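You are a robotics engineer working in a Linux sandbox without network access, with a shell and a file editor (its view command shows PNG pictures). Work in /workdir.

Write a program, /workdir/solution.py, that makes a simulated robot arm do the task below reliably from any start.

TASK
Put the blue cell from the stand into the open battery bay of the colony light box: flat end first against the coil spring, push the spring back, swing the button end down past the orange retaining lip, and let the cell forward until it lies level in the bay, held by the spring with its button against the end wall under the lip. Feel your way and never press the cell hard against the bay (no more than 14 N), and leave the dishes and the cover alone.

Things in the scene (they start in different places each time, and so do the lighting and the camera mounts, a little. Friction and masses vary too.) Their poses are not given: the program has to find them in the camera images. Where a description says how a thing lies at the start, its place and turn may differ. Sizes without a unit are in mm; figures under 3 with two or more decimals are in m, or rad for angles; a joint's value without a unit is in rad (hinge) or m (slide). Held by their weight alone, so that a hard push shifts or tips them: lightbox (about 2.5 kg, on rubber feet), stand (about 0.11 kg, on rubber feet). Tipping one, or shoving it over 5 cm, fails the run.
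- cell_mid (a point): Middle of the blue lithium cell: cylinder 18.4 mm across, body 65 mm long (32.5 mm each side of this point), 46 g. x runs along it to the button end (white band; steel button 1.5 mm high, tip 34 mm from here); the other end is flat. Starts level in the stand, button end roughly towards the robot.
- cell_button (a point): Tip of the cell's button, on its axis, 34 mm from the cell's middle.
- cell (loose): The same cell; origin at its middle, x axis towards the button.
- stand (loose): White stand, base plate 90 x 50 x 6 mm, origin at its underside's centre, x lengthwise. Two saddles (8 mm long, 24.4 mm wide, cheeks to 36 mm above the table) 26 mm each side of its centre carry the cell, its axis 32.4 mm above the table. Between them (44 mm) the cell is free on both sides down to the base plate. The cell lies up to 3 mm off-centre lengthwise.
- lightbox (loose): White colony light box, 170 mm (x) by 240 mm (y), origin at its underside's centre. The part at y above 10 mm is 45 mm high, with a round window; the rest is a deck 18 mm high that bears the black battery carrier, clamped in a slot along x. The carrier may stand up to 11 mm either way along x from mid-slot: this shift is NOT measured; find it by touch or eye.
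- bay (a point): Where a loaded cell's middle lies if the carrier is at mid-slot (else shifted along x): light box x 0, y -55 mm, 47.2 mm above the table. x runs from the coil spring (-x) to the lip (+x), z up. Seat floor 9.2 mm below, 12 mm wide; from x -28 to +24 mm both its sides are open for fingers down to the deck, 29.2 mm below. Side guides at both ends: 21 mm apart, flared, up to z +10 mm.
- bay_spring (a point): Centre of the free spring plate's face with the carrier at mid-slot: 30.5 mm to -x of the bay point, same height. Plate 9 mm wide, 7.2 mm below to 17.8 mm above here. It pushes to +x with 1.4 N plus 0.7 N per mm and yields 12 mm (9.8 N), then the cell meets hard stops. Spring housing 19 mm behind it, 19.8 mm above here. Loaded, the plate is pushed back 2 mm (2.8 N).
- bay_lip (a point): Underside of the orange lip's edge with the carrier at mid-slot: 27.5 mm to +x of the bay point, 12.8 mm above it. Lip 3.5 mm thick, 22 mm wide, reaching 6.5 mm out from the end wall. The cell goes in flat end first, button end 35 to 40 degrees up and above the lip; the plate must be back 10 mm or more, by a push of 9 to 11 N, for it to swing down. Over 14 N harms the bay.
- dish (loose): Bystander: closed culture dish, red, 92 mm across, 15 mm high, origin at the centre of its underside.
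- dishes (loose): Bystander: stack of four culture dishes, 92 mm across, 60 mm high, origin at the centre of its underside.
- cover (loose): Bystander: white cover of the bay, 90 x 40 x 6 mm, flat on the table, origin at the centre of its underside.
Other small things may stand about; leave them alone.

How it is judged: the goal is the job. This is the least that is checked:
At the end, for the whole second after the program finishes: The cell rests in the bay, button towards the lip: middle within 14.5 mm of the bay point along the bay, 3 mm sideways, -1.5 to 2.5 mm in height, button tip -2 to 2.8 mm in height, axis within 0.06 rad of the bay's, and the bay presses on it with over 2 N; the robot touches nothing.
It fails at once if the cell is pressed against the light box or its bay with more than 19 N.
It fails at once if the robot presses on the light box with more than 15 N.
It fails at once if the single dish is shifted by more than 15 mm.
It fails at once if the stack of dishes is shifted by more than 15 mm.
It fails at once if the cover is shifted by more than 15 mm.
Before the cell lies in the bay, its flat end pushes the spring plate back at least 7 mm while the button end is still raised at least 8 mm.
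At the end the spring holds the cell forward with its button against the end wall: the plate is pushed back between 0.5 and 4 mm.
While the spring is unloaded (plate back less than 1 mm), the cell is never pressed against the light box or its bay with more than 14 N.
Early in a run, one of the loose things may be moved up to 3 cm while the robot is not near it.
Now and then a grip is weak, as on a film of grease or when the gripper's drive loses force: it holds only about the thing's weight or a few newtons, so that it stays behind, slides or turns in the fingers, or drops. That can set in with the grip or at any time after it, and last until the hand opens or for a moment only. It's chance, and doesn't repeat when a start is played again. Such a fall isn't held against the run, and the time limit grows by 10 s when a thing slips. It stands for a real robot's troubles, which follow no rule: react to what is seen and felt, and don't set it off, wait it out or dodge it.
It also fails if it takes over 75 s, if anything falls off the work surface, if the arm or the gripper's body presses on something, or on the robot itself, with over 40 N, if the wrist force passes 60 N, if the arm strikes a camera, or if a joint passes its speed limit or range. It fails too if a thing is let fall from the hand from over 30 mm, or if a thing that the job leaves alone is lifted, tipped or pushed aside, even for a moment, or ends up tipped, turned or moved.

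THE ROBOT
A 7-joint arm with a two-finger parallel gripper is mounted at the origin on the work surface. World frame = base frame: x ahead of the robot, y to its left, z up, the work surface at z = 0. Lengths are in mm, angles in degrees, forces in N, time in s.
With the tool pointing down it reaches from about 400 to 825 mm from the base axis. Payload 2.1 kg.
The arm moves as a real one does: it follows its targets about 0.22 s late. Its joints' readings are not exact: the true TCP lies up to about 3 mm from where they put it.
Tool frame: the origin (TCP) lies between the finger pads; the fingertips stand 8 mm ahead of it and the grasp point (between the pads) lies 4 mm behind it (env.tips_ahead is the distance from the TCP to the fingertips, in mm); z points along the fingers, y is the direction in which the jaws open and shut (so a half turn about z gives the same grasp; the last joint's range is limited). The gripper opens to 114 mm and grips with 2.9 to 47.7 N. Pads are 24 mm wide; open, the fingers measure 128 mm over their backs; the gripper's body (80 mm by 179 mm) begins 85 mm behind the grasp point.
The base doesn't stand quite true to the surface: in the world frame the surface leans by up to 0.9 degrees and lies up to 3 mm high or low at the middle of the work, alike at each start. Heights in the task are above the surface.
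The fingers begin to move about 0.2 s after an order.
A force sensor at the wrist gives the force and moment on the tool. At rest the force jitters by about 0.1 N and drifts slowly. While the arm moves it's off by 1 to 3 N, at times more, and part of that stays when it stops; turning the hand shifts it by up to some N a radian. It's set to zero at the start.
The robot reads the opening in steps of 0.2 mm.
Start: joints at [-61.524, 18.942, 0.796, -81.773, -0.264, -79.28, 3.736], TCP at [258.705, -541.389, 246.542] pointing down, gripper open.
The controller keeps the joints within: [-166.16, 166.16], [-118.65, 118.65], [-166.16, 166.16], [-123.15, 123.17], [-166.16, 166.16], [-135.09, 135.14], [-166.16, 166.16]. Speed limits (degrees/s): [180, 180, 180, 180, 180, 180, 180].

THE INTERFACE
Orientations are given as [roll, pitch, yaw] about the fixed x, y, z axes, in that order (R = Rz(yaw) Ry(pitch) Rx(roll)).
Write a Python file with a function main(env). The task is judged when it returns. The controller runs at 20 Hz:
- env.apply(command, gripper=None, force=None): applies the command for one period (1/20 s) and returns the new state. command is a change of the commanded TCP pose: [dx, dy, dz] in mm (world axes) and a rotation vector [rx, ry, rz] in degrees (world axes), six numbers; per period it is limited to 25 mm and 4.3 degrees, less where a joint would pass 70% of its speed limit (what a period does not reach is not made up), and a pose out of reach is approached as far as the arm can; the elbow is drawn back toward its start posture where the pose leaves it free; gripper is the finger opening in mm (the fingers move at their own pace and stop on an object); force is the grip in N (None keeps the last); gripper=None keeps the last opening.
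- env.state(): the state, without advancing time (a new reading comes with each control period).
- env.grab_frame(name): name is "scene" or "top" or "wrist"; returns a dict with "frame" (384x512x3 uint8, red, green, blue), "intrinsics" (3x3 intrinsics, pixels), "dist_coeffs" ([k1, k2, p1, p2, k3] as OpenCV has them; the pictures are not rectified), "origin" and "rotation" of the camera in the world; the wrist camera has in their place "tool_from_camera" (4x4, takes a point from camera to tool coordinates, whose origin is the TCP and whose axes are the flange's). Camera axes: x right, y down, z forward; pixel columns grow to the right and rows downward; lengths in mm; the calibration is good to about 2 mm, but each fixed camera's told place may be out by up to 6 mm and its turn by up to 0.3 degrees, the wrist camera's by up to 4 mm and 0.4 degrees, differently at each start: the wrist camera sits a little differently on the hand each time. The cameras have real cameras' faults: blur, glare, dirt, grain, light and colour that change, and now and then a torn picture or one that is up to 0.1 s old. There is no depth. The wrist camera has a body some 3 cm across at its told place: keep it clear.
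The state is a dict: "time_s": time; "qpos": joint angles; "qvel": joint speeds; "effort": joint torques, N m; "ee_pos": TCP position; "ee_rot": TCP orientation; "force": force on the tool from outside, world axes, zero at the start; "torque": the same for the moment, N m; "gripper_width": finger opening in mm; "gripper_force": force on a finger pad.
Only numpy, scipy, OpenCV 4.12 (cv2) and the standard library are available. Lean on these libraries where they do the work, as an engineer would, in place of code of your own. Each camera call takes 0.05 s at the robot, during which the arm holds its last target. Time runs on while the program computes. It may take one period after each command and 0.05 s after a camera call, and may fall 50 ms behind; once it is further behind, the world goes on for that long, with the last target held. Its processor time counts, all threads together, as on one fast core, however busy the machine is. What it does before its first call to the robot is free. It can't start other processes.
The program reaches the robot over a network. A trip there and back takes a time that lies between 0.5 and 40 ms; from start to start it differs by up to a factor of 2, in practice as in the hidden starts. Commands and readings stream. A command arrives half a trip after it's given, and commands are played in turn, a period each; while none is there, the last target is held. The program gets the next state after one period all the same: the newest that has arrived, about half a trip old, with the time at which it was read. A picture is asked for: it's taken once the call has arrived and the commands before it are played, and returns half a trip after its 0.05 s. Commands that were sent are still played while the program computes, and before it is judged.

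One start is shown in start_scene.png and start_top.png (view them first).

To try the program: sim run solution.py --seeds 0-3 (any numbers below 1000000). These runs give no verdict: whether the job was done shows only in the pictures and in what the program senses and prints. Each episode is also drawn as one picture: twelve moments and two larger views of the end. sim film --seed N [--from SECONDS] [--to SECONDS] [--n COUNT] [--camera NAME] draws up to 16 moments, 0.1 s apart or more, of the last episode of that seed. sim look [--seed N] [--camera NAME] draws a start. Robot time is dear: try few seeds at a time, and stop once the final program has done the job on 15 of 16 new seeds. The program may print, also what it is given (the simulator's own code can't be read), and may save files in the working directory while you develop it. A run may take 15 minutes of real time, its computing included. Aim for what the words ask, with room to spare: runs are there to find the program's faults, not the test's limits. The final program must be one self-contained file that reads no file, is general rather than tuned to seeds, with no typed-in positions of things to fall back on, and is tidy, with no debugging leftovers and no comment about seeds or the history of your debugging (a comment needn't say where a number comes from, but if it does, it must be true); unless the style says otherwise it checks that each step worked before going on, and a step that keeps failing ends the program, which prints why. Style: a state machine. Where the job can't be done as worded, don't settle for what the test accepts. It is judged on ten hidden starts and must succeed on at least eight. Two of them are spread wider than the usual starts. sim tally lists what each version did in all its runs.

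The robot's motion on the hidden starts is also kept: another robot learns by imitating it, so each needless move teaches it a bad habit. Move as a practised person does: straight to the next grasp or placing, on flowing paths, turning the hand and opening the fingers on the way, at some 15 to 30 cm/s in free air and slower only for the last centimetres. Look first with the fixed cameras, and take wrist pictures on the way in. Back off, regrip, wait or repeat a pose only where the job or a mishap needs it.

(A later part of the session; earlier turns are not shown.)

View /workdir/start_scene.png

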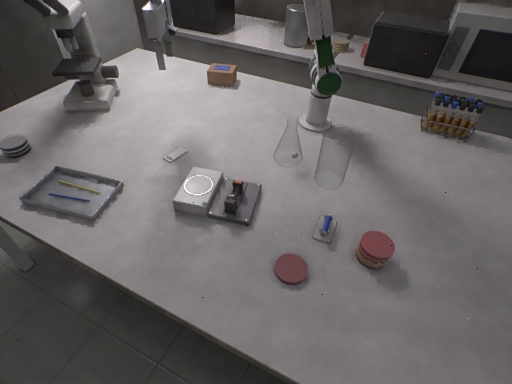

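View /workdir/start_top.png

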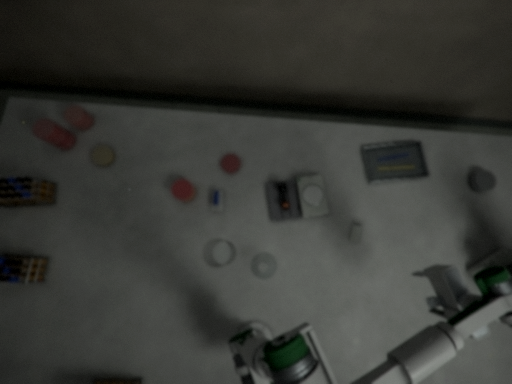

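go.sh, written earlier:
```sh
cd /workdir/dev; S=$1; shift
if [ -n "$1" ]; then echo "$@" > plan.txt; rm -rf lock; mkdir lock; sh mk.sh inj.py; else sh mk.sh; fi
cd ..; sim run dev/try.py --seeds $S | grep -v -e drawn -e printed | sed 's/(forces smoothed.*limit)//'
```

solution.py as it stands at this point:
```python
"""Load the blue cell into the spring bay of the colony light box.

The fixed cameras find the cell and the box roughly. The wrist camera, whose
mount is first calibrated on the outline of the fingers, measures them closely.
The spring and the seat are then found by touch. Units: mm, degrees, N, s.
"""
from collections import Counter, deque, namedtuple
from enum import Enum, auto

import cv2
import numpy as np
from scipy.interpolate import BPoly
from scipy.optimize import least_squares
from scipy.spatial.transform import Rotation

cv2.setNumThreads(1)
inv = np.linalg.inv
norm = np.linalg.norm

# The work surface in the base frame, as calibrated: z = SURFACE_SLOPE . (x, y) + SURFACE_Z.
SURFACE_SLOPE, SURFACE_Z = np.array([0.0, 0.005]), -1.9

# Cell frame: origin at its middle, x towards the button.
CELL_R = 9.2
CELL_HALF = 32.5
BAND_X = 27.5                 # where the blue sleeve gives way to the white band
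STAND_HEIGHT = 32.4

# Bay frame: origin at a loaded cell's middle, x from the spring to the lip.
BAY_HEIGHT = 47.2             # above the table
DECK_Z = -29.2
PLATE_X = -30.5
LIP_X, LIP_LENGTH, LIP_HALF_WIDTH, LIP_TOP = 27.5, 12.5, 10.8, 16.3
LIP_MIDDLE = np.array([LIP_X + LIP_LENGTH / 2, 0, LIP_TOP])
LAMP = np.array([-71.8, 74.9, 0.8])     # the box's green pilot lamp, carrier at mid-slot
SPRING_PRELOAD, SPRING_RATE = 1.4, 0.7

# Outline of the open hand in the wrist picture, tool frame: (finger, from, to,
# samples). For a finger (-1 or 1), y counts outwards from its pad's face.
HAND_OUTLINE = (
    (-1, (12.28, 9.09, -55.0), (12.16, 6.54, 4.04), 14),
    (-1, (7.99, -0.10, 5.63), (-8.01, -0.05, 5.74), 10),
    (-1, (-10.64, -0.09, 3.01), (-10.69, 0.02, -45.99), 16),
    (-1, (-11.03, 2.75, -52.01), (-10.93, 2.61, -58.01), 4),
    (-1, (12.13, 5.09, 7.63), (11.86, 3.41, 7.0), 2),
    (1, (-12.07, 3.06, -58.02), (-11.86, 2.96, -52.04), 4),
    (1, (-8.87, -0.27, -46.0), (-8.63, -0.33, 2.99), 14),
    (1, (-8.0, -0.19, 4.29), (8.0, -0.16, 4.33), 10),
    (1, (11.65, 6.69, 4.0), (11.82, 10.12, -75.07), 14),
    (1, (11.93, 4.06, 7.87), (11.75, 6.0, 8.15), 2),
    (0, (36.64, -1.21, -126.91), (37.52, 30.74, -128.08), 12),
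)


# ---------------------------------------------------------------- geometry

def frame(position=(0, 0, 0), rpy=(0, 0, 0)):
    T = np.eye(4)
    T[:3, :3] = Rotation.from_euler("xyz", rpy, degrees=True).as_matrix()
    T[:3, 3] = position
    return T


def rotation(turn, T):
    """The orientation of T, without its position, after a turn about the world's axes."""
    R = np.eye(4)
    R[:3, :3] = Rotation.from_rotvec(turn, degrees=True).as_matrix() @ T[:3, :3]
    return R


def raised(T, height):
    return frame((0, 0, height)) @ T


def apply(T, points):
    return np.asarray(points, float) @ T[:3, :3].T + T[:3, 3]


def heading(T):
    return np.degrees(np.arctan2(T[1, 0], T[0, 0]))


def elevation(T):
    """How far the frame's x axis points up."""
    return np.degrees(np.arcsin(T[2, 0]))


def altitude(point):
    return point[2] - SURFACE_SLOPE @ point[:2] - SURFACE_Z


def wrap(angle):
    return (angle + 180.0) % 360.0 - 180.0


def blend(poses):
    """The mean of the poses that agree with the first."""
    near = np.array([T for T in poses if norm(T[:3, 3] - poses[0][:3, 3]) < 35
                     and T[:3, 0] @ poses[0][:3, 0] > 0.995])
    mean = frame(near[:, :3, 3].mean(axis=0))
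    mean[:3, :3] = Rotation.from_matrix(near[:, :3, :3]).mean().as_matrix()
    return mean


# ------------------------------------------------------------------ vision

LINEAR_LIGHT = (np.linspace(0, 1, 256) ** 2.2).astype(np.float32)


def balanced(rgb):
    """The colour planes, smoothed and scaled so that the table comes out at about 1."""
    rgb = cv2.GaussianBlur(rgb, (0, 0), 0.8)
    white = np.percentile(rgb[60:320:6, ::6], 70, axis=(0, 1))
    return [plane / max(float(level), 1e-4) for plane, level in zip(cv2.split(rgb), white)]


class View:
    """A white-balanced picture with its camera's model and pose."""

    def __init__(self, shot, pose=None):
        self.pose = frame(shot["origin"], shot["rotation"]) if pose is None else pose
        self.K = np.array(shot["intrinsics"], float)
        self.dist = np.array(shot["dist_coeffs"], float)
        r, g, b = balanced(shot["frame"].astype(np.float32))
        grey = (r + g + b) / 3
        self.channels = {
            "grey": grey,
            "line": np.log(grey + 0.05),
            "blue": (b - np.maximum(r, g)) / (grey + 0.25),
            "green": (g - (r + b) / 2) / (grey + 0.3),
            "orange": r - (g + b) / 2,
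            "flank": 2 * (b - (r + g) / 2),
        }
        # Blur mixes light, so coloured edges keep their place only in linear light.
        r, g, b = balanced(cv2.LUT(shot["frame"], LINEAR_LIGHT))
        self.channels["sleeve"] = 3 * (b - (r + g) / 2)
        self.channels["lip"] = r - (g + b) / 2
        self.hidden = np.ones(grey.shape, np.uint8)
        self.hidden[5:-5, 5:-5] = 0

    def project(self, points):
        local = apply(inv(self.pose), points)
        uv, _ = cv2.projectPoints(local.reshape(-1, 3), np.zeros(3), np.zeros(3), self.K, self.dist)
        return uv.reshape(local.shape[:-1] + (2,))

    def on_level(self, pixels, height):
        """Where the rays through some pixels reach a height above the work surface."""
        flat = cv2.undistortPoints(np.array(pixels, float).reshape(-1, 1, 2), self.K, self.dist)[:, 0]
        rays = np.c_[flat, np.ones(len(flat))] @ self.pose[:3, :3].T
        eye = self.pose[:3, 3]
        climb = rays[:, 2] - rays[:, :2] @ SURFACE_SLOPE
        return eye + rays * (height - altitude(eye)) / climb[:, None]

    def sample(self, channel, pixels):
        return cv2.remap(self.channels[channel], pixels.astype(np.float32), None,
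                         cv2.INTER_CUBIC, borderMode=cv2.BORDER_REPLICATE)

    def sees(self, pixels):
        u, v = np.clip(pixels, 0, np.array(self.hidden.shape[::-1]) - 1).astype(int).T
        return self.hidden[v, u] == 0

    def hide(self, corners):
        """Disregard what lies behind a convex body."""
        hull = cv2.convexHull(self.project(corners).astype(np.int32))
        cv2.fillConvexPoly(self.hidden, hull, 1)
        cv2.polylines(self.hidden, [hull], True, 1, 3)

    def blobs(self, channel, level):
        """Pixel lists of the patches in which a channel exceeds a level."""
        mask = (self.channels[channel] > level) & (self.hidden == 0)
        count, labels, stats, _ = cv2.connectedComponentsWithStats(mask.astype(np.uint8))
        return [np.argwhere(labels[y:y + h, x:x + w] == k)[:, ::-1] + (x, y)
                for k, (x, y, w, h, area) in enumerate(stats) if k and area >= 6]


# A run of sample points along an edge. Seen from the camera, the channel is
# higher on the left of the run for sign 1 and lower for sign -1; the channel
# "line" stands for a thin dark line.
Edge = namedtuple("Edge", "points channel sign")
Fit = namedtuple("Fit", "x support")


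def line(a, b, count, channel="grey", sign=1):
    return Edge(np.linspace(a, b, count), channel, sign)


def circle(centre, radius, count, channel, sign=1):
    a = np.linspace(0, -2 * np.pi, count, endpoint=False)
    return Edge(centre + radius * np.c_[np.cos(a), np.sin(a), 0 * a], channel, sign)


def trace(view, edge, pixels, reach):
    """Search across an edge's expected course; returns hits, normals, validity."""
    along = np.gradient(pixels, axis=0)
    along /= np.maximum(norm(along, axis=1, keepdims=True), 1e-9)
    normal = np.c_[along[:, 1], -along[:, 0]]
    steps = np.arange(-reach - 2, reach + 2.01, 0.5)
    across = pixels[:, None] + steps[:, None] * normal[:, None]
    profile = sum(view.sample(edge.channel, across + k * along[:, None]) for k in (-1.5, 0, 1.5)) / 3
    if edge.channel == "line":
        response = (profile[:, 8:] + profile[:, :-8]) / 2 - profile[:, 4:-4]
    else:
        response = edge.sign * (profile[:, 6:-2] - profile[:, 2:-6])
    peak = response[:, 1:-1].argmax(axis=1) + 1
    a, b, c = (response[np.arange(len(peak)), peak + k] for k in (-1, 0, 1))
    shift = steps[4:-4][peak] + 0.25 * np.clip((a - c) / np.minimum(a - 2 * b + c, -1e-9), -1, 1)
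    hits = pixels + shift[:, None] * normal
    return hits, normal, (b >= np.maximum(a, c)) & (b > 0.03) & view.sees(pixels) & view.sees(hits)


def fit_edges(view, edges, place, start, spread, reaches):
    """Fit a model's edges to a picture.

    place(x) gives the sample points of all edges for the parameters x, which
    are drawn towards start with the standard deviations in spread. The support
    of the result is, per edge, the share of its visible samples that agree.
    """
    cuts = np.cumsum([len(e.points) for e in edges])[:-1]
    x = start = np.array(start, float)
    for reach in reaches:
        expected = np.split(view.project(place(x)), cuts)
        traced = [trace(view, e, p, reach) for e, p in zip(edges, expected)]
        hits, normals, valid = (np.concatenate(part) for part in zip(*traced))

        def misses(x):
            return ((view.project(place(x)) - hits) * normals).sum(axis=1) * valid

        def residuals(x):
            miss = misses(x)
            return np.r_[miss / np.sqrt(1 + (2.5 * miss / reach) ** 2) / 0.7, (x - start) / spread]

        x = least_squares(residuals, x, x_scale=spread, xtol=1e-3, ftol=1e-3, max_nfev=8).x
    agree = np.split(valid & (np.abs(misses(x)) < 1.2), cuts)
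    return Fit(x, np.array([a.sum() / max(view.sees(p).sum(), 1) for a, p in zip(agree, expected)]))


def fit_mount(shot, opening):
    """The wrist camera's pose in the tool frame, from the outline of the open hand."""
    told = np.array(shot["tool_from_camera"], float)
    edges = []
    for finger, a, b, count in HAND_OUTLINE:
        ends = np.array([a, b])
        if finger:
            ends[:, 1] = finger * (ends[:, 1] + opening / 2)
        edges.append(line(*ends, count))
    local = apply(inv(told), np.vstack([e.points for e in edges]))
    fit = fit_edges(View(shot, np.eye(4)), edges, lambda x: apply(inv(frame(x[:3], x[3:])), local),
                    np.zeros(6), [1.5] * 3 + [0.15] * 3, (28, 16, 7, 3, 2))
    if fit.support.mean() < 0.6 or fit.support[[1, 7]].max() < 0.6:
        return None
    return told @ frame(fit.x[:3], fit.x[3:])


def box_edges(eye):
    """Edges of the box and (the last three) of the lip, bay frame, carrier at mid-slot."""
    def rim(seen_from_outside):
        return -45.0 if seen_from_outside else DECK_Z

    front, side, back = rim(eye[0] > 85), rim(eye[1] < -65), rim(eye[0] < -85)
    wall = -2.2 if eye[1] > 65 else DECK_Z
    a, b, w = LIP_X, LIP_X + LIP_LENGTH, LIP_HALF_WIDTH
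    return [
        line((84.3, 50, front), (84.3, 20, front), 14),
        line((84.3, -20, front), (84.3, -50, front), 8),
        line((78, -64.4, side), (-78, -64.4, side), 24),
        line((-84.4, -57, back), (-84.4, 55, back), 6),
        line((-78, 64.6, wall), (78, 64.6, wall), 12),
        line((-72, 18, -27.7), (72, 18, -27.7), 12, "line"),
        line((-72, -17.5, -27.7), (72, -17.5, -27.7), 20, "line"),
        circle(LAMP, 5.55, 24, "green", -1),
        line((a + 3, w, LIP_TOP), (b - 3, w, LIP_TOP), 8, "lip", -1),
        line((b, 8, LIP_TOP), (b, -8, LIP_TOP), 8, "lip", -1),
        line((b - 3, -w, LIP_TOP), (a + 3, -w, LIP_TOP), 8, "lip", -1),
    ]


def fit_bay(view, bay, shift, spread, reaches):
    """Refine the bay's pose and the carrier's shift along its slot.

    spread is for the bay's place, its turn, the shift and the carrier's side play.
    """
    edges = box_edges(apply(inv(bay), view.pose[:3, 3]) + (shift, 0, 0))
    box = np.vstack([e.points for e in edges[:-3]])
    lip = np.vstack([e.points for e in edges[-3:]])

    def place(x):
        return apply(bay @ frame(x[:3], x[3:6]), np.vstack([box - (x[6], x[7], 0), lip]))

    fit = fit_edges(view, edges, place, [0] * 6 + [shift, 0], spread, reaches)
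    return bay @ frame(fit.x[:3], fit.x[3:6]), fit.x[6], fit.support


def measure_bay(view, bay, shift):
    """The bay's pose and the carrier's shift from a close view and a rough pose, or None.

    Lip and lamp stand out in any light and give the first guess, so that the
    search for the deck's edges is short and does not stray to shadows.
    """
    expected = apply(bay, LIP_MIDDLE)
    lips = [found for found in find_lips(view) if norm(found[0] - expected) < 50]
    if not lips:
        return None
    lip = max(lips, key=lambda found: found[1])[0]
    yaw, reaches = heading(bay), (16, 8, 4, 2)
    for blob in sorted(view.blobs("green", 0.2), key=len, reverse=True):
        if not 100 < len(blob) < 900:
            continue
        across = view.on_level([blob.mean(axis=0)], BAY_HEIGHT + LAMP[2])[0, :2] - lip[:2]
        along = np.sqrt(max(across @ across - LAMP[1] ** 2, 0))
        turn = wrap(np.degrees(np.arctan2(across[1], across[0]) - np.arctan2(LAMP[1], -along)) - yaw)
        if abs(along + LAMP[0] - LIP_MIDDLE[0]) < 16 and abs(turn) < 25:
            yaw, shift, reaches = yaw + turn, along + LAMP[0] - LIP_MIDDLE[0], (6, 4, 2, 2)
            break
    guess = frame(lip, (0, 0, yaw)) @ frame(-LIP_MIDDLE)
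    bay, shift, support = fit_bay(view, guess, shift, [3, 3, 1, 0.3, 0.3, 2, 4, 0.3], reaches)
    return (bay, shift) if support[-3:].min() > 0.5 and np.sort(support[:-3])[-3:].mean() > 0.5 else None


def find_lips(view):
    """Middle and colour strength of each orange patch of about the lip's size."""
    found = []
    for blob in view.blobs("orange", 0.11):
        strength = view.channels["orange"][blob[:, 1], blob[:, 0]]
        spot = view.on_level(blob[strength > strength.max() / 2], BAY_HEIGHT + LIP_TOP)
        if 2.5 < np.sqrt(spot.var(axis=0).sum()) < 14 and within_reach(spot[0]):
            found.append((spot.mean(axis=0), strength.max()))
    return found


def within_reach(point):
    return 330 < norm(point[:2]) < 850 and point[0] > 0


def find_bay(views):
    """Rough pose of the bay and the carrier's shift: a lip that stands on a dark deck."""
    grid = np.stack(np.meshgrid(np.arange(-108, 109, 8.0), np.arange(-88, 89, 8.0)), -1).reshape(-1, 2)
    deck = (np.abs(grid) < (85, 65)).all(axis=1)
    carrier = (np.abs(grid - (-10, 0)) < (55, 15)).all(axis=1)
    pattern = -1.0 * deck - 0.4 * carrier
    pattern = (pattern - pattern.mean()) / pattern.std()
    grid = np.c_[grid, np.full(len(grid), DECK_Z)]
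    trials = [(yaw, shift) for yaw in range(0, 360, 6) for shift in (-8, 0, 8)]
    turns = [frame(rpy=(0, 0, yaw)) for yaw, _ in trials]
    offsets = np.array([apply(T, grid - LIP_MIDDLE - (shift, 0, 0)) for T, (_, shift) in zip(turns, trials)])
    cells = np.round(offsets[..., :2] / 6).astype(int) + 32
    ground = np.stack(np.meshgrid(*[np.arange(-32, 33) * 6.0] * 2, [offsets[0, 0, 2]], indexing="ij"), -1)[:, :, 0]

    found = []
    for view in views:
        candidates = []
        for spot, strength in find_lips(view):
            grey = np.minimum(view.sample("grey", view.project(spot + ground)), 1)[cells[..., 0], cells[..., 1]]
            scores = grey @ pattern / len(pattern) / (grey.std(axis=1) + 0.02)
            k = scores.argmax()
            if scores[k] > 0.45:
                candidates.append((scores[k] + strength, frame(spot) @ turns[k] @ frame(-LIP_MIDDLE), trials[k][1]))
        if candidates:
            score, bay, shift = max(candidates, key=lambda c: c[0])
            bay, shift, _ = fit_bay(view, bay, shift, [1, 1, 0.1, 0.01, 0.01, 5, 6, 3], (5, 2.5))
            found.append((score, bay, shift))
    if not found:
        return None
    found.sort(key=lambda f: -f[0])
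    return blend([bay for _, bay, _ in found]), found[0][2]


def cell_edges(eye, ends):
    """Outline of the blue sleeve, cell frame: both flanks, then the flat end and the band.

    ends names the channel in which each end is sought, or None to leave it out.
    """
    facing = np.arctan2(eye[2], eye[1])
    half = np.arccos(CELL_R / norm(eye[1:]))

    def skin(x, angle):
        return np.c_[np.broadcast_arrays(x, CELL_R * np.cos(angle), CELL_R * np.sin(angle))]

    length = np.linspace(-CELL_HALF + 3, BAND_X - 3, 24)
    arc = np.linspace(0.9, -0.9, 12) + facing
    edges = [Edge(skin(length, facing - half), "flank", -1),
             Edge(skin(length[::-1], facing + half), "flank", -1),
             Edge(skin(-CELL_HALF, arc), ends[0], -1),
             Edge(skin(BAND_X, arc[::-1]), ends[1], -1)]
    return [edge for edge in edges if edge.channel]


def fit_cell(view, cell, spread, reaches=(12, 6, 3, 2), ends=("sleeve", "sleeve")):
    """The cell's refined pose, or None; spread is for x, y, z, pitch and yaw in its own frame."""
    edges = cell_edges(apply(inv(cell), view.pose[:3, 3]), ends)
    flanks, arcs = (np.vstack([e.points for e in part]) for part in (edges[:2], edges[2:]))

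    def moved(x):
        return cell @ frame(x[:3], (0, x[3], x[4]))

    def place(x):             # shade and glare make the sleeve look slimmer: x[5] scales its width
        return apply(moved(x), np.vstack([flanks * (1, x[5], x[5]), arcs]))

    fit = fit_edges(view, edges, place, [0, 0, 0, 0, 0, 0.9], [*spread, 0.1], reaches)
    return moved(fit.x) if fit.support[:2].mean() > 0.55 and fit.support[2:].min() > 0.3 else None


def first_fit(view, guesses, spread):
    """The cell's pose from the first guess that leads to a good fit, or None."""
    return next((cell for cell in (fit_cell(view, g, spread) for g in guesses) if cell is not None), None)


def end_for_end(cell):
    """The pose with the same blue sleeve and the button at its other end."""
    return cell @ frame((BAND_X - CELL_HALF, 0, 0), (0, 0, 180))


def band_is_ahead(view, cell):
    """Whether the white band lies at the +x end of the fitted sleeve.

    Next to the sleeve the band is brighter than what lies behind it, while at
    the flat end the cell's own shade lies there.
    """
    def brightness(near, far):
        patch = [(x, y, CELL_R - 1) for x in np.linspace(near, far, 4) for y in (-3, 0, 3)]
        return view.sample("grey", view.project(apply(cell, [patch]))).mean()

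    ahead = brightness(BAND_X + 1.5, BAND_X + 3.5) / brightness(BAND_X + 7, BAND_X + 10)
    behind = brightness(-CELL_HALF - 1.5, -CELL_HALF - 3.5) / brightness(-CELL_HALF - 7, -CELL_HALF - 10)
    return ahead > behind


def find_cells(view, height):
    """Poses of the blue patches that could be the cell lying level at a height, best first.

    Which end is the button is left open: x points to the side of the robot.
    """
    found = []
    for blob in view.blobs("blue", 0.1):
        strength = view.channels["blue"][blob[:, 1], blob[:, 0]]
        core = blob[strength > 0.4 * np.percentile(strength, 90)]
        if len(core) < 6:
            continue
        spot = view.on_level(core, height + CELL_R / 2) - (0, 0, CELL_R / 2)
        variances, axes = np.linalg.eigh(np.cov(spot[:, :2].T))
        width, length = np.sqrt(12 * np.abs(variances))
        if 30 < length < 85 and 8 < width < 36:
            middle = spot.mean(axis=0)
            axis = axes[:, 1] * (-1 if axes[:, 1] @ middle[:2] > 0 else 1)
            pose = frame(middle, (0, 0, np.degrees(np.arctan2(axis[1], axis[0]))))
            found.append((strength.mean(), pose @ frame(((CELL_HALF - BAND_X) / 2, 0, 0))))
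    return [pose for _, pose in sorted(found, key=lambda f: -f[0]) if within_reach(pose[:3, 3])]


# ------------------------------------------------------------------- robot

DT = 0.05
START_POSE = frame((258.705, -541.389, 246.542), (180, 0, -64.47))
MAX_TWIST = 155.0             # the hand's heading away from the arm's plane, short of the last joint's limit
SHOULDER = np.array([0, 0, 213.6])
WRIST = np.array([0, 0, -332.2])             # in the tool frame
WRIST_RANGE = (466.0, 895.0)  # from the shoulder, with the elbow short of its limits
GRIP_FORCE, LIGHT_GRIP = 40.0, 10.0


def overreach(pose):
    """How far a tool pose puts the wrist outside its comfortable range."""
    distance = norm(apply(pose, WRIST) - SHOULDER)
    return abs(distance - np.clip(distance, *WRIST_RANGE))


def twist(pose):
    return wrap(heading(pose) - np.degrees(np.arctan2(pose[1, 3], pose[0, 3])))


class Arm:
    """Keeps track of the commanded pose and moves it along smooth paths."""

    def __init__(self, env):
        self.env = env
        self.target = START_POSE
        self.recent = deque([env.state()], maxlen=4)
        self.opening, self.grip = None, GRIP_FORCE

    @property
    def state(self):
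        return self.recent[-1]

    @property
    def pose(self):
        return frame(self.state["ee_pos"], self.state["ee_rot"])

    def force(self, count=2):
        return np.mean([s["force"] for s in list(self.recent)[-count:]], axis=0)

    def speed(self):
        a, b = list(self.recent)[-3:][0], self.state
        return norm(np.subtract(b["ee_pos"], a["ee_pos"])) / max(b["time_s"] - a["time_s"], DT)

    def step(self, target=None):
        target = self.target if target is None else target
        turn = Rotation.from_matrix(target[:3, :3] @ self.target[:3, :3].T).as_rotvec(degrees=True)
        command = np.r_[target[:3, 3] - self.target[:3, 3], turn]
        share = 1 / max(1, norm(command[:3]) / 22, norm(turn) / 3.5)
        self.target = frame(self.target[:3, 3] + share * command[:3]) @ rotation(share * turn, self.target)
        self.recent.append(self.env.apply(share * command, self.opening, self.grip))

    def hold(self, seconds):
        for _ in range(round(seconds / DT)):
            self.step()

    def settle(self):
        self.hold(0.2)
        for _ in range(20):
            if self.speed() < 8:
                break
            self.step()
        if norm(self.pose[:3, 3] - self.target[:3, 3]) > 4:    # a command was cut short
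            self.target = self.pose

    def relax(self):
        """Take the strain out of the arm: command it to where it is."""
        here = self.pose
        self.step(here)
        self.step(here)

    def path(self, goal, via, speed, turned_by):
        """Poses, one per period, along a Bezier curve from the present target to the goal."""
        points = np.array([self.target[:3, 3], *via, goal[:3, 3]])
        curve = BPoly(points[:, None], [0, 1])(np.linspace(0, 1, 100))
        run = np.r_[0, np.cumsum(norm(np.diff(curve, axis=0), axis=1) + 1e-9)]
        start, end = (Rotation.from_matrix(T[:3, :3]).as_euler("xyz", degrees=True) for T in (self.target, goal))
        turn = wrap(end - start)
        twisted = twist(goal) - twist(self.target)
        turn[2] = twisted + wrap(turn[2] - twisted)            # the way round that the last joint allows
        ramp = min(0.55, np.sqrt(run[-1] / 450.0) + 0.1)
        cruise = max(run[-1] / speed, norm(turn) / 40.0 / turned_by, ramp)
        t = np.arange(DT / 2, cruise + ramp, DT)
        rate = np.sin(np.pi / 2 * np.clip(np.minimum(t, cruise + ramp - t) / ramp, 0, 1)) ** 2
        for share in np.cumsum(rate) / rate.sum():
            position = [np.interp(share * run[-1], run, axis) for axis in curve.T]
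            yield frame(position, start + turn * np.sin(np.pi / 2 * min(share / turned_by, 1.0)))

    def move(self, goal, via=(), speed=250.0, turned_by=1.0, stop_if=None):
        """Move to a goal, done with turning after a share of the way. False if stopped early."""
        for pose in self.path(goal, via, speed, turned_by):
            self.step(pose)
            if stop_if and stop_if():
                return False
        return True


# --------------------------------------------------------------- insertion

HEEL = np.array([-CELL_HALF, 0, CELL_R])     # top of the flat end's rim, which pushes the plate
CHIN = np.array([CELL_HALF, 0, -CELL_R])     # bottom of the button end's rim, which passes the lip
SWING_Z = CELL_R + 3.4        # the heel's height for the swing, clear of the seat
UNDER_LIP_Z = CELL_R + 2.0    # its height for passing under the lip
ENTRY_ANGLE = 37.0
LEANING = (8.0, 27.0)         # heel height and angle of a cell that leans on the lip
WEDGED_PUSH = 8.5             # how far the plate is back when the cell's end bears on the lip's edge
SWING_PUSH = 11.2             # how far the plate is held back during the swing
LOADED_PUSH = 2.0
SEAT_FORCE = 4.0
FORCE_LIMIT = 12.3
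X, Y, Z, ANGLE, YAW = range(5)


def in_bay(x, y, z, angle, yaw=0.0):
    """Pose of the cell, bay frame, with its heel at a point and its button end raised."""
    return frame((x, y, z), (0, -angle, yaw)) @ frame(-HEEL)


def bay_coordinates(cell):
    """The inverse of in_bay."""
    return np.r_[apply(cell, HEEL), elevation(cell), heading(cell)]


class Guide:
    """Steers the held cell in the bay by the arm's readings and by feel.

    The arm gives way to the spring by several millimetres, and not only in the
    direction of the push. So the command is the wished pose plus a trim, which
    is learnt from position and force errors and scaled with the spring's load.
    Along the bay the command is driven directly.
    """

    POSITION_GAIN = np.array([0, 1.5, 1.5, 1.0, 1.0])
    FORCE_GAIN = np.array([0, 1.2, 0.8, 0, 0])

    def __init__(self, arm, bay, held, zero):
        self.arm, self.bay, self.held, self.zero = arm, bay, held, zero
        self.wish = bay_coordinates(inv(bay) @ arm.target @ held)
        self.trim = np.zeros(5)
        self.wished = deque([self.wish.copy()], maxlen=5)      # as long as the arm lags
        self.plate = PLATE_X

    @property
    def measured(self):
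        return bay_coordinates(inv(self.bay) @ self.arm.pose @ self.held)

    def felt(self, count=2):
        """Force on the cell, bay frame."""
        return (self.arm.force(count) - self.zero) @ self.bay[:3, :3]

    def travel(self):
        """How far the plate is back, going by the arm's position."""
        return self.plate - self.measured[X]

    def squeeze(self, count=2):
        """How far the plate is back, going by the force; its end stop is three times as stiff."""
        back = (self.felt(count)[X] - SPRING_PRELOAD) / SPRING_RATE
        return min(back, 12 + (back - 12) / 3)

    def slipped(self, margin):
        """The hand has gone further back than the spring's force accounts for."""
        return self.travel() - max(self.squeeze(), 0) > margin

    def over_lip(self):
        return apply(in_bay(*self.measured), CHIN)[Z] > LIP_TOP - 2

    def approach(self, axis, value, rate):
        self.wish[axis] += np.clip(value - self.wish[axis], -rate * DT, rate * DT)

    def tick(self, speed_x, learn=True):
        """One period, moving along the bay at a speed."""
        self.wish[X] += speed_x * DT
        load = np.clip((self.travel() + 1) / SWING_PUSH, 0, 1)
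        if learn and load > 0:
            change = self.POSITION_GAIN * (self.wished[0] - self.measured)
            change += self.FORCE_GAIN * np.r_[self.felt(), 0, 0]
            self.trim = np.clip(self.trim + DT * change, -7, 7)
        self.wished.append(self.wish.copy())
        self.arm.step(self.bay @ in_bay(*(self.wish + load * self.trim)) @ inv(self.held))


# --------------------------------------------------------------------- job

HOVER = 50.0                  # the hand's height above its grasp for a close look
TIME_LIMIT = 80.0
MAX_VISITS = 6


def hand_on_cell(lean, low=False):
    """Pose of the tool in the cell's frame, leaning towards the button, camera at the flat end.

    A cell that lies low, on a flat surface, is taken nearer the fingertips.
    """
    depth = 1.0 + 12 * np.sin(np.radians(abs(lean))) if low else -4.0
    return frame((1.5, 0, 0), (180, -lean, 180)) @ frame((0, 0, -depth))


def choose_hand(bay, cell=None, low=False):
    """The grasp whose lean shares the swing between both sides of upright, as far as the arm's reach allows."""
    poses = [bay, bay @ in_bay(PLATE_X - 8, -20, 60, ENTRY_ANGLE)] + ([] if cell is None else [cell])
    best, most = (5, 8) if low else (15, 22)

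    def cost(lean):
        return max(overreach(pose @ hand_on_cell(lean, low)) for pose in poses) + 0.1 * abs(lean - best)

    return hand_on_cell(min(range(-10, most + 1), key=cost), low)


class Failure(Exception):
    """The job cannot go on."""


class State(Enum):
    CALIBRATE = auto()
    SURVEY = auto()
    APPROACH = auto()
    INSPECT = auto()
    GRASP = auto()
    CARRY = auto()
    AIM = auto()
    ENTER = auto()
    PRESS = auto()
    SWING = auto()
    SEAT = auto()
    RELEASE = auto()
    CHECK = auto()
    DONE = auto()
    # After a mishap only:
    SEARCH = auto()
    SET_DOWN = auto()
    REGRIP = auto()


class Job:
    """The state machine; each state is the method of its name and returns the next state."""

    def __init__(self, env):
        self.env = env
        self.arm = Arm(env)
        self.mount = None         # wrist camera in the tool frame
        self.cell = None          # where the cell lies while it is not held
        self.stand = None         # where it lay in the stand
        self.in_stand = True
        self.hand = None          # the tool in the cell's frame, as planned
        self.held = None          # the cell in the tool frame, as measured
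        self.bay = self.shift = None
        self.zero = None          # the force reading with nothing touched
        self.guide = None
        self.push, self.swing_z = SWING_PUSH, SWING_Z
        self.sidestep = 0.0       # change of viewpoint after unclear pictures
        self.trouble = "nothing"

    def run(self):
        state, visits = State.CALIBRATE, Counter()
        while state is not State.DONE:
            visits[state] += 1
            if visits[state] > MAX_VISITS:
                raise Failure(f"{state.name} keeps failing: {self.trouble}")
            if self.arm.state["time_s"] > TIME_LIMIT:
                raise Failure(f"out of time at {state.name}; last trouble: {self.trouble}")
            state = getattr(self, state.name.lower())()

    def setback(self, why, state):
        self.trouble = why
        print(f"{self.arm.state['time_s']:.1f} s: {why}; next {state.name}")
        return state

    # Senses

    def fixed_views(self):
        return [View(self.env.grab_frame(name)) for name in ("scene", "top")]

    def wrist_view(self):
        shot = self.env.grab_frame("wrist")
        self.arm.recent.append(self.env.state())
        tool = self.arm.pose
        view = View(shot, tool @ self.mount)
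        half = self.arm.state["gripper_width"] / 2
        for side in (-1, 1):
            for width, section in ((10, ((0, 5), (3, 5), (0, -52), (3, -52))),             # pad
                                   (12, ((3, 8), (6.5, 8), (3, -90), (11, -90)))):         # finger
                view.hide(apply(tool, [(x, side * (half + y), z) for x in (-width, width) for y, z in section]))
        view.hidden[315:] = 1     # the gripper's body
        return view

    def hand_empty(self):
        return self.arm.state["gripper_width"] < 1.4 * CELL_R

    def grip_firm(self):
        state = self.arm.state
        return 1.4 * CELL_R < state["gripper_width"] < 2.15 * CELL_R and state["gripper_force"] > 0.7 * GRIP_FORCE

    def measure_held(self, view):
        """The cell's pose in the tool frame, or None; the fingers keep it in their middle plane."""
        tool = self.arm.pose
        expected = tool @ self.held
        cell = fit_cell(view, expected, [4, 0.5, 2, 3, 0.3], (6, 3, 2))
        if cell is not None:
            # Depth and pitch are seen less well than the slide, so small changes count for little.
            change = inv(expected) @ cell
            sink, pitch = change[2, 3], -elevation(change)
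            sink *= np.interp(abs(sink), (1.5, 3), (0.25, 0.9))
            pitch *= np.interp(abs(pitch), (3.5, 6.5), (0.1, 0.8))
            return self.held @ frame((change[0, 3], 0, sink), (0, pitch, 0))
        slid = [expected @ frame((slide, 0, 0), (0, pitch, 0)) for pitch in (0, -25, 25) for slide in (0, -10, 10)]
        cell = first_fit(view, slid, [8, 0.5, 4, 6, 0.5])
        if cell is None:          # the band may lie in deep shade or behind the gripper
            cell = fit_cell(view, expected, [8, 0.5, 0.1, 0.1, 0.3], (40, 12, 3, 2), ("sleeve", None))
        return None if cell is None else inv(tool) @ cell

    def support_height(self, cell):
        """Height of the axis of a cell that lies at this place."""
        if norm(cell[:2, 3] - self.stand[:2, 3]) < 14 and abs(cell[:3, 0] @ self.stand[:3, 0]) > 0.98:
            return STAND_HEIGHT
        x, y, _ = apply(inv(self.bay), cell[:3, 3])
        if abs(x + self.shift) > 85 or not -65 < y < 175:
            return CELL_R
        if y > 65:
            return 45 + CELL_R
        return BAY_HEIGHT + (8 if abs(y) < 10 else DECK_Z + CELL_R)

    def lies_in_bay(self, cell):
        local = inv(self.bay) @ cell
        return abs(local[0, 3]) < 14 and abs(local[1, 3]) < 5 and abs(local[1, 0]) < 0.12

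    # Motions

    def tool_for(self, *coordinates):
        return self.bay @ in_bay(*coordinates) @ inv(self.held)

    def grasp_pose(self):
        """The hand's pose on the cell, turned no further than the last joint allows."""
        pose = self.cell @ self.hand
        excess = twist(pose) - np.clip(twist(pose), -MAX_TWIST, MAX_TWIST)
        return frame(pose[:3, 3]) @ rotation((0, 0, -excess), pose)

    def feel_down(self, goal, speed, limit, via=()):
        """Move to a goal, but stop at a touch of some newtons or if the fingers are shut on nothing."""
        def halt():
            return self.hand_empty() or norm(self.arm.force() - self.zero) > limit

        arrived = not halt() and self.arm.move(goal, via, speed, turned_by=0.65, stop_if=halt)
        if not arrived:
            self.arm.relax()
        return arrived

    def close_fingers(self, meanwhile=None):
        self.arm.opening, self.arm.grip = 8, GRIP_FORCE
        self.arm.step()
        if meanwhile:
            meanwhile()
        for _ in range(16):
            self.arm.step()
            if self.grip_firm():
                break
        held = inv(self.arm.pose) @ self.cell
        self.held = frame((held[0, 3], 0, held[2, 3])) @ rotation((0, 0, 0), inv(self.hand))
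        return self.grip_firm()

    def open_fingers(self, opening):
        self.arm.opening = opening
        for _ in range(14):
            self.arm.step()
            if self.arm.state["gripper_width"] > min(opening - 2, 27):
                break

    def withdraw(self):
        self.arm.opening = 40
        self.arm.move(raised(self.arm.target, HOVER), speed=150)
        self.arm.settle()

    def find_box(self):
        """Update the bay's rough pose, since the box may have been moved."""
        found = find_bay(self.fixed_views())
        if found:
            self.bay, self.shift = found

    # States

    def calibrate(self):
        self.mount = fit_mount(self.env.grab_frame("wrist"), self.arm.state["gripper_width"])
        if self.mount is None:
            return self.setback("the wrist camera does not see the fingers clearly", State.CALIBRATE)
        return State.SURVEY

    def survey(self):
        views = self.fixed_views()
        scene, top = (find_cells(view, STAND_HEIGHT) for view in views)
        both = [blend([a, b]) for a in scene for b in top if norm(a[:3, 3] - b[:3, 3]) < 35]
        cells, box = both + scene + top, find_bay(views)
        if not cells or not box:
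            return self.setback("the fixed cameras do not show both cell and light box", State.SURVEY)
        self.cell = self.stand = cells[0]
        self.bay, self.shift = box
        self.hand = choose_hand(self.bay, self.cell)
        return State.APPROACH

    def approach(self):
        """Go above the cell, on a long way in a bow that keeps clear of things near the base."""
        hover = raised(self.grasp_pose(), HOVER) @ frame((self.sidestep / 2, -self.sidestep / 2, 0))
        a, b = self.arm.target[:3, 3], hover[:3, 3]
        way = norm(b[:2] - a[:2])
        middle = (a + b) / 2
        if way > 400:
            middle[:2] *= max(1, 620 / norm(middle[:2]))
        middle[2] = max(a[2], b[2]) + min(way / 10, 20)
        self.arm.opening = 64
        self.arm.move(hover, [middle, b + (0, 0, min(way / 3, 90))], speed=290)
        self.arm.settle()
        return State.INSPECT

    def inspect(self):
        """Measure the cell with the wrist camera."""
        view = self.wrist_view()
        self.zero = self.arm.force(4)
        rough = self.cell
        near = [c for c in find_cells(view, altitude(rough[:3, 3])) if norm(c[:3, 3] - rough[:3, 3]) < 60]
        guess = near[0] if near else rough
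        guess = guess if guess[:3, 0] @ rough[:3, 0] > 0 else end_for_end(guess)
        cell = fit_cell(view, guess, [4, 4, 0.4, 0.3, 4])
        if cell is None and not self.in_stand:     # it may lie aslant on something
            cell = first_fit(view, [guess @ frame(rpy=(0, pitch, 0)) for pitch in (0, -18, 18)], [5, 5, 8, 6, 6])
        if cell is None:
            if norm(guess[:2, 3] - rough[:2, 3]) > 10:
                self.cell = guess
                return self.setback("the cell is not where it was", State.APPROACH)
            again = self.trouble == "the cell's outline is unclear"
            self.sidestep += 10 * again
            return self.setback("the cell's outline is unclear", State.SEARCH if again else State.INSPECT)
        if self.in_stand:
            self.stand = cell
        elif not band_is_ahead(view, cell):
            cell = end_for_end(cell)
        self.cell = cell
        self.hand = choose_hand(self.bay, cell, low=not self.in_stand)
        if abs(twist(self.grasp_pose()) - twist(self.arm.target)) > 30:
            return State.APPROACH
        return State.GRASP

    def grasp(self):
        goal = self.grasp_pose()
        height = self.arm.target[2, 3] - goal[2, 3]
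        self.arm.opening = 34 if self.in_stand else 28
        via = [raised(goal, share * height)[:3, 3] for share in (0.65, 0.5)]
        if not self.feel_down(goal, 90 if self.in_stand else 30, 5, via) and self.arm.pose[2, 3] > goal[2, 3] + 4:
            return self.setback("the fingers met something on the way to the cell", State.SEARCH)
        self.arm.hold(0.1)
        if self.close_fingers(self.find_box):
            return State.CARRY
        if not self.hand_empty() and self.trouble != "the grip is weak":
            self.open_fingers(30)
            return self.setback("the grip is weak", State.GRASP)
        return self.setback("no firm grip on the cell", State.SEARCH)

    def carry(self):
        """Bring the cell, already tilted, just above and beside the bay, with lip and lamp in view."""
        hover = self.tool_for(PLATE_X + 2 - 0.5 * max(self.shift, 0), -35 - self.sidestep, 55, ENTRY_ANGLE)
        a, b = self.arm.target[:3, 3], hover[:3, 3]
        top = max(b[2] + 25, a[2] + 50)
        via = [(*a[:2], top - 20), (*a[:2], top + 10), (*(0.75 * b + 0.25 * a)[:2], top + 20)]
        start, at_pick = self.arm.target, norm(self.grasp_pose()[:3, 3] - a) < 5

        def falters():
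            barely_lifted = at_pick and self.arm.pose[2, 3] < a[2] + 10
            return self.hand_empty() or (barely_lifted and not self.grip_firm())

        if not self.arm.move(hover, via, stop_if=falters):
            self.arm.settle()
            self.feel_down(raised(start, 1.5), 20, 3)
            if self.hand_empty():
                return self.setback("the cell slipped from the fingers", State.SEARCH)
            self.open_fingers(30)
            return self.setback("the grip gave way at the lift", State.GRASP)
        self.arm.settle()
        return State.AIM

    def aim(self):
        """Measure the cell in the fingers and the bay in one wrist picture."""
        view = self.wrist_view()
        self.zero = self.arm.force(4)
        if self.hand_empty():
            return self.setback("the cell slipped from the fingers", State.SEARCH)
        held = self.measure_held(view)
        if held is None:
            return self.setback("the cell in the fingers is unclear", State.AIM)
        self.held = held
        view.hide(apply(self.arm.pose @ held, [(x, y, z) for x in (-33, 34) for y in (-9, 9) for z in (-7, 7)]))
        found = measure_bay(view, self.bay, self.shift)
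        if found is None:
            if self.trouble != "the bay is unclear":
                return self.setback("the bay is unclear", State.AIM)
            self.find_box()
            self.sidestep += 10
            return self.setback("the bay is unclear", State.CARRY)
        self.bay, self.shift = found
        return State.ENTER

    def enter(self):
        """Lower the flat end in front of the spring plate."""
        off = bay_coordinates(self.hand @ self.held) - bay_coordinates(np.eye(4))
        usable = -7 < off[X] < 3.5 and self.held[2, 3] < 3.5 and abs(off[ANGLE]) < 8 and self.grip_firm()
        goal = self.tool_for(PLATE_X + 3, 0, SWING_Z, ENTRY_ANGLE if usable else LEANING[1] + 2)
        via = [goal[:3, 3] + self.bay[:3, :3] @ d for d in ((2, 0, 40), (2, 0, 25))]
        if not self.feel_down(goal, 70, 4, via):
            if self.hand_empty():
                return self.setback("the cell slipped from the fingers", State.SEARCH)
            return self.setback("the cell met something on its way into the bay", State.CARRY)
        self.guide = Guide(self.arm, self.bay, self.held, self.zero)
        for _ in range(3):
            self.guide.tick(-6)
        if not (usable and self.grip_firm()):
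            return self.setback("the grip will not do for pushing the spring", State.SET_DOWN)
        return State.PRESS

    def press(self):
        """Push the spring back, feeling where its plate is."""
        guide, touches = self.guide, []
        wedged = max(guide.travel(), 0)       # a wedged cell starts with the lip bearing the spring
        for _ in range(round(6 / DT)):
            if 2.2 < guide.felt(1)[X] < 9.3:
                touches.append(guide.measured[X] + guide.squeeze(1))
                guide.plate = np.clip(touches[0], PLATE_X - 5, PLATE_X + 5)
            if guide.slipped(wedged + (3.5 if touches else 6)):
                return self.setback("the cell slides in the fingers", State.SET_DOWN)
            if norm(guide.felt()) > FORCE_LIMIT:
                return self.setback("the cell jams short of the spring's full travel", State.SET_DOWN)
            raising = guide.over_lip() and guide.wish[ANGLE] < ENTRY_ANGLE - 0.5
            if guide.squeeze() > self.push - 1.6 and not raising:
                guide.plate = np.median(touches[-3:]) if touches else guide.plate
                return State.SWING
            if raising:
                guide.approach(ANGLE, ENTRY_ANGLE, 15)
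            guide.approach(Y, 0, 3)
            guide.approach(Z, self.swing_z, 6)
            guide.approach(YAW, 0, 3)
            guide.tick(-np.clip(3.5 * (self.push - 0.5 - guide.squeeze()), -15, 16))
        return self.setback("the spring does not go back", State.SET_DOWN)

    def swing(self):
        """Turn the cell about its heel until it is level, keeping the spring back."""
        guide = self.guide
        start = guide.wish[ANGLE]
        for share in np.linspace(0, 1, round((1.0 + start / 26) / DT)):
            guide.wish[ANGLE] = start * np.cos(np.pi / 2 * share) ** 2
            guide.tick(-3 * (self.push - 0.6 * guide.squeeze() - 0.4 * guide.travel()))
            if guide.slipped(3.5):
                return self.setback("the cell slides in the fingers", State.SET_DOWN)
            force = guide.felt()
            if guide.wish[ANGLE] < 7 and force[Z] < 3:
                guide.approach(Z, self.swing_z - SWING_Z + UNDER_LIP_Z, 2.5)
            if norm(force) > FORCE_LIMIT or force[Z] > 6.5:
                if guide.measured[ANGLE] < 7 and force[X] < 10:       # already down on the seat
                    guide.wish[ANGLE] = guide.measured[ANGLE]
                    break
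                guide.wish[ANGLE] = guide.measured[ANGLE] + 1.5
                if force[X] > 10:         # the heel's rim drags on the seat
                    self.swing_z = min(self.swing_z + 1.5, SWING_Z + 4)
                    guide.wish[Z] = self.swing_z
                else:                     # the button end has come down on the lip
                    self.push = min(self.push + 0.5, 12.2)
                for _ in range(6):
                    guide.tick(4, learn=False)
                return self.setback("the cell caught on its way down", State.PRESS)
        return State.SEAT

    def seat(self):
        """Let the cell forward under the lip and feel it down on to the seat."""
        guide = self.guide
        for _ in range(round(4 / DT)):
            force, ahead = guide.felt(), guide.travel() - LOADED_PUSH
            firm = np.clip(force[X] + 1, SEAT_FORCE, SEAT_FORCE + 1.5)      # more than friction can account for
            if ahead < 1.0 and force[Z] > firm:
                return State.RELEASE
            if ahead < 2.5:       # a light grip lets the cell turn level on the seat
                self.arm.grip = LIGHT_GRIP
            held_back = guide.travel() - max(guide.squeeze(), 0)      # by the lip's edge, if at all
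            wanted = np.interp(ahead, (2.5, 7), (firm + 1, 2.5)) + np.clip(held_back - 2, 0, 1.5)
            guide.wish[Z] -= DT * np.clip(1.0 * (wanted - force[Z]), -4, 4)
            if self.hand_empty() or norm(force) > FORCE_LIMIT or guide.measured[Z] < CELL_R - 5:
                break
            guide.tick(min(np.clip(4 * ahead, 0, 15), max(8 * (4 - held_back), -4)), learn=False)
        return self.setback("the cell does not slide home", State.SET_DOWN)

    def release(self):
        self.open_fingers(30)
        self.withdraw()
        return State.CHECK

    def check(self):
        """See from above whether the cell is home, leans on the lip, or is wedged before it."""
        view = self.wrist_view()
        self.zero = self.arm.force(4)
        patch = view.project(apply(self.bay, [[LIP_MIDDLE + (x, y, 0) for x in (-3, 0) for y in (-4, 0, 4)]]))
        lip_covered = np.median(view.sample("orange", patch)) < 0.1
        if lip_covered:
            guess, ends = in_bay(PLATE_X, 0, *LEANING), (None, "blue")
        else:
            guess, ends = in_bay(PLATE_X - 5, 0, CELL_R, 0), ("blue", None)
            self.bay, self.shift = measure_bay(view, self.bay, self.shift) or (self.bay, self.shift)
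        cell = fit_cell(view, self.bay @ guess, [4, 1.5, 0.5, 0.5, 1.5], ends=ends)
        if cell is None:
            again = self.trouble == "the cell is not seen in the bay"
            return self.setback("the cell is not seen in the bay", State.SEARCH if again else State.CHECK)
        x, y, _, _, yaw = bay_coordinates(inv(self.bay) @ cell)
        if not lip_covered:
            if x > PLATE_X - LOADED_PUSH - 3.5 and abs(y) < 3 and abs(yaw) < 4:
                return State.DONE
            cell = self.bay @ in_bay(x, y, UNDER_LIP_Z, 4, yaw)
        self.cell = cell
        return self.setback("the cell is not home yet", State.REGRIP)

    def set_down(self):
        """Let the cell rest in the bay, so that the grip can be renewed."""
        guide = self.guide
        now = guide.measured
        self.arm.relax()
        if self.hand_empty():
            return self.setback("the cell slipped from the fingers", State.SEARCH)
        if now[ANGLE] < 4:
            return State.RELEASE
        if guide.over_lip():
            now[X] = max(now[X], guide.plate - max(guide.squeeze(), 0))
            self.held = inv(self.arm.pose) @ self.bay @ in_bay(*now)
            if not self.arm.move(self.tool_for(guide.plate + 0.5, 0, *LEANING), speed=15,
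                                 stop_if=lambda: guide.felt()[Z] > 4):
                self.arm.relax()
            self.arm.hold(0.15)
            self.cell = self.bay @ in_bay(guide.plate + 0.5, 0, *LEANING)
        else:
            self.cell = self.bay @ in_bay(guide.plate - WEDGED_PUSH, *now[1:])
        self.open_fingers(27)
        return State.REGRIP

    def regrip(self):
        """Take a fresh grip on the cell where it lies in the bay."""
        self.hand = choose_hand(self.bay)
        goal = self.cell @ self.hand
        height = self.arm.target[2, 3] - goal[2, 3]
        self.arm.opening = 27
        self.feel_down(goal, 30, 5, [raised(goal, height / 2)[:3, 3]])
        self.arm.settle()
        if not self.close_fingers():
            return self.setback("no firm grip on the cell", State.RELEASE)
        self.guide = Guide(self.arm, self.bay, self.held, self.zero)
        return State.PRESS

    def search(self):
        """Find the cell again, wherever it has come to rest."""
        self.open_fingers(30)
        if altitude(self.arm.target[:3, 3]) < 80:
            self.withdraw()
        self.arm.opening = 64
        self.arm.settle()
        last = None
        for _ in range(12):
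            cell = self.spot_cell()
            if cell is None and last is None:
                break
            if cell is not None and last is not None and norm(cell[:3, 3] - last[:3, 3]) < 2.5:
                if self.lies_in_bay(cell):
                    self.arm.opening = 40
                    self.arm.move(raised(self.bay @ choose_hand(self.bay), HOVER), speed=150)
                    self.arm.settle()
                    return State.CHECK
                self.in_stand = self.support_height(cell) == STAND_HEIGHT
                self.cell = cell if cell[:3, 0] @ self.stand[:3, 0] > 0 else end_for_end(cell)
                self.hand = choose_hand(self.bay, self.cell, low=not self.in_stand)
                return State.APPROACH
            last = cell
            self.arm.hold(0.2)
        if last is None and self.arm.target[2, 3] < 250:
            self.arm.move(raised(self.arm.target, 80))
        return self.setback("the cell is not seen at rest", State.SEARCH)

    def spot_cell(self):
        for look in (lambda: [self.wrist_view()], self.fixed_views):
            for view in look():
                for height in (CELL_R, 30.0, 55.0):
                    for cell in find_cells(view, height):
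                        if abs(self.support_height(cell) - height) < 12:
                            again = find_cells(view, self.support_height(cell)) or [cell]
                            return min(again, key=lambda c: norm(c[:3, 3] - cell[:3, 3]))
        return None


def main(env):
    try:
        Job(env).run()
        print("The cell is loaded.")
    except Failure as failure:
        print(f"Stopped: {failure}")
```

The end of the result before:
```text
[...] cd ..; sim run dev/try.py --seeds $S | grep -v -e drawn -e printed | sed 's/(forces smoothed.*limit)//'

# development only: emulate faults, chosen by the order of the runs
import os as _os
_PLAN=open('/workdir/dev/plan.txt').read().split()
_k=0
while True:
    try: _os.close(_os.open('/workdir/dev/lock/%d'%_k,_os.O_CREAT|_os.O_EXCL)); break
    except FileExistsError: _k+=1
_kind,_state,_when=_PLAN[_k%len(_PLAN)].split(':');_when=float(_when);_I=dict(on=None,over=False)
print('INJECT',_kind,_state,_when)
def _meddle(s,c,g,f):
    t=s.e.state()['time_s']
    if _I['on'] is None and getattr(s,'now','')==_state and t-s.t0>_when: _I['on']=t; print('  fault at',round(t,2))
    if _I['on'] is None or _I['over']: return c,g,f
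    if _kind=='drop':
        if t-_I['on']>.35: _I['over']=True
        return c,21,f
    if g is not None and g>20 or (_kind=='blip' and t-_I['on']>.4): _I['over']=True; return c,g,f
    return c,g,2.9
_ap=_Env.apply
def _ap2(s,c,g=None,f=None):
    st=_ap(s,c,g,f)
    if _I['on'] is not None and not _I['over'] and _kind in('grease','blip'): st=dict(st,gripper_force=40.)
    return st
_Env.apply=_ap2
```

```bash
cd /workdir/dev && python3 - <<'E'
s=open('part2.py').read()
old=s[s.index("        if lip_covered:\n            guess, ends"):s.index("        cell = fit_cell(view, self.bay @ guess")]
new='''        found = None if lip_covered else measure_bay(view, self.bay, self.shift)
        self.bay, self.shift = found or (self.bay, self.shift)
        if lip_covered:
            guess, ends = in_bay(PLATE_X, 0, *LEANING), (None, "blue")
        else:
            guess, ends = in_bay(PLATE_X - 5, 0, CELL_R, 0), ("blue", None)
'''
s=s.replace(old,new)
s=s.replace("if x > PLATE_X - LOADED_PUSH - 3.5 and","if x > PLATE_X - LOADED_PUSH - (2.0 if found else 3.5) and")
open('part2.py','w').write(s)
E
sh go.sh 4,12,17,24
```

```text
seed 4: ran (11.48 s, 1.33 s of it while the program computed)
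  peaks : {'wrist_N': 1.13, 'joint_speed': 0.34}
       4.7 inspect [412.53 236.52  31.45] -158.8 F0[ 1.42 -0.12 -0.2 ]
       6.2 grasp held[ 2.61  0.   -4.31] y-0.39
    8.7 s: the cell in the fingers is unclear; next AIM
       8.7 aim held[ 2.61  0.   -4.31] -0.0 bay[524.19 -93.99  44.88][ -0.     0.   162.81] s2.8 F1[ 1.1  -0.44 -0.91]
    9.0 s: the cell in the fingers is unclear; next AIM
       9.0 aim held[ 2.61  0.   -4.31] -0.0 bay[524.19 -93.99  44.88][ -0.     0.   162.81] s2.8 F1[ 1.18 -0.44 -0.84]
    9.2 s: the cell in the fingers is unclear; next AIM
       9.2 aim held[ 2.61  0.   -4.31] -0.0 bay[524.19 -93.99  44.88][ -0.     0.   162.81] s2.8 F1[ 1.17 -0.35 -0.68]
    9.5 s: the cell in the fingers is unclear; next AIM
       9.5 aim held[ 2.61  0.   -4.31] -0.0 bay[524.19 -93.99  44.88][ -0.     0.   162.81] s2.8 F1[ 1.09 -0.37 -0.61]
    9.7 s: the cell in the fingers is unclear; next AIM
       9.7 aim held[ 2.61  0.   -4.31] -0.0 bay[524.19 -93.99  44.88][ -0.     0.   162.81] s2.8 F1[ 1.05 -0.41 -0.49]
    10.0 s: the cell in the fingers is unclear; next AIM
      10.0 aim held[ 2.61  0.   -4.31] -0.0 bay[524.19 -93.99  44.88][ -0.     0.   162.81] s2.8 F1[ 1.02 -0.51 -0.46]
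    Stopped: AIM keeps failing: the cell in the fingers is unclear
    /workdir/dev/runs/r036_76.pkl
seed 12: ran (18.72 s, 0.23 s of it while the program computed)
  peaks : {'wrist_N': 10.81, 'joint_speed': 0.34}
       4.7 inspect [395.35 287.48  31.86] -157.5 F0[-0.15 -0.17 -0.16]
       6.2 grasp held[ 2.85  0.   -4.62] y-0.54
       8.4 aim held[ 2.62  0.   -4.46] -0.1 bay[438.68  36.35  44.95][ -0.28   0.56 167.47] s-1.9 F1[-0.03 -0.2  -0.65]
      11.6 press [-42.74   0.29  12.54  37.64   0.1 ] F[ 8.28  0.38 -0.71] plate -32.7 trim[ 0.06 -0.95 -0.46  0.07] max8.5
      14.0 swing [-43.57  -0.02  12.49   0.82  -0.01] F[10.18 -0.52  4.85] plate -32.7 trim[ 0.22  3.31 -1.42  0.06] max11.4
      15.8 seat [-34.25  -0.1   10.26  -0.54   0.05] F[2.37 0.11 4.88] plate -32.7 trim[ 0.22  3.31 -1.42  0.06] max11.2
      17.3 check F3[-0.13 -0.18 -0.3 ] [ 4.66 -0.02  0.01 -0.01  0.46  0.93] [1.   0.67 0.67]
    The cell is loaded.
    /workdir/dev/runs/r037_989.pkl
seed 17: ran (18.87 s, 0.12 s of it while the program computed)
  peaks : {'wrist_N': 11.19, 'joint_speed': 0.37}
       4.6 inspect [570.   156.8   31.43] -166.4 F0[-0.33 -0.45 -0.1 ]
       6.2 grasp held[ 2.61  0.   -3.94] y-0.07
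       8.6 aim held[ 2.81 -0.   -3.8 ] -0.0 bay[ 655.45 -182.21   43.95][ -0.11   0.43 175.08] s-5.5 F1[-0.54 -0.21 -0.25]
      11.7 press [-42.68   0.06  12.2   37.52   0.  ] F[ 8.29 -0.65 -0.23] plate -32.6 trim[-0.3   0.22 -0.41 -0.03] max8.4
      14.1 swing [-43.8   -0.23  12.29   0.73  -0.04] F[10.16 -1.23  2.67] plate -32.6 trim[-2.46  5.21 -1.39  0.08] max11.4
      16.0 seat [-33.72  -0.11  10.38  -0.54  -0.01] F[ 1.77 -0.15  4.58] plate -32.6 trim[-2.46  5.21 -1.39  0.08] max10.6
      17.5 check F3[-0.37 -0.08 -0.29] [ 2.85 -0.61  0.01  0.02  0.18  0.97] [0.92 1.   0.92]
    The cell is loaded.
    /workdir/dev/runs/r038_401.pkl
seed 24: ran (20.21 s, 0.13 s of it while the program computed)
  peaks : {'wrist_N': 10.76, 'joint_speed': 0.31}
       4.9 inspect [485.78 338.34  31.89] -165.6 F0[-0.03 -0.56 -0.13]
       6.4 grasp held[ 2.98  0.   -4.4 ] y-0.78
       9.0 aim held[ 3.35 -0.   -3.92] -0.1 bay[486.96 -28.69  42.49][   0.05    0.47 -179.28] s3.1 F1[ 0.45 -0.61 -0.44]
      12.2 press [-44.02   0.13  12.48  37.53  -0.04] F[ 8.14 -0.25 -0.03] plate -34.2 trim[-0.3  -0.28 -0.4   0.01] max8.2
      14.6 swing [-45.43  -0.01  12.82   0.75  -0.1 ] F[ 9.73 -0.44  3.96] plate -34.2 trim[-1.89  3.75 -1.23  0.14] max11.2
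    17.2 s: the cell does not slide home; next SET_DOWN
      17.2 seat [-32.04  -0.15   4.19   0.1    0.02] F[0.59 0.24 0.34] plate -34.2 trim[-1.89  3.75 -1.23  0.14] max10.6
      17.3 set_down 
      18.8 check F3[ 0.44 -0.46 -0.2 ] [ 2.79 -1.49  0.03 -0.    0.59  0.96] [0.96 1.   0.67]
    The cell is loaded.
    /workdir/dev/runs/r039_188.pkl
4 run
```

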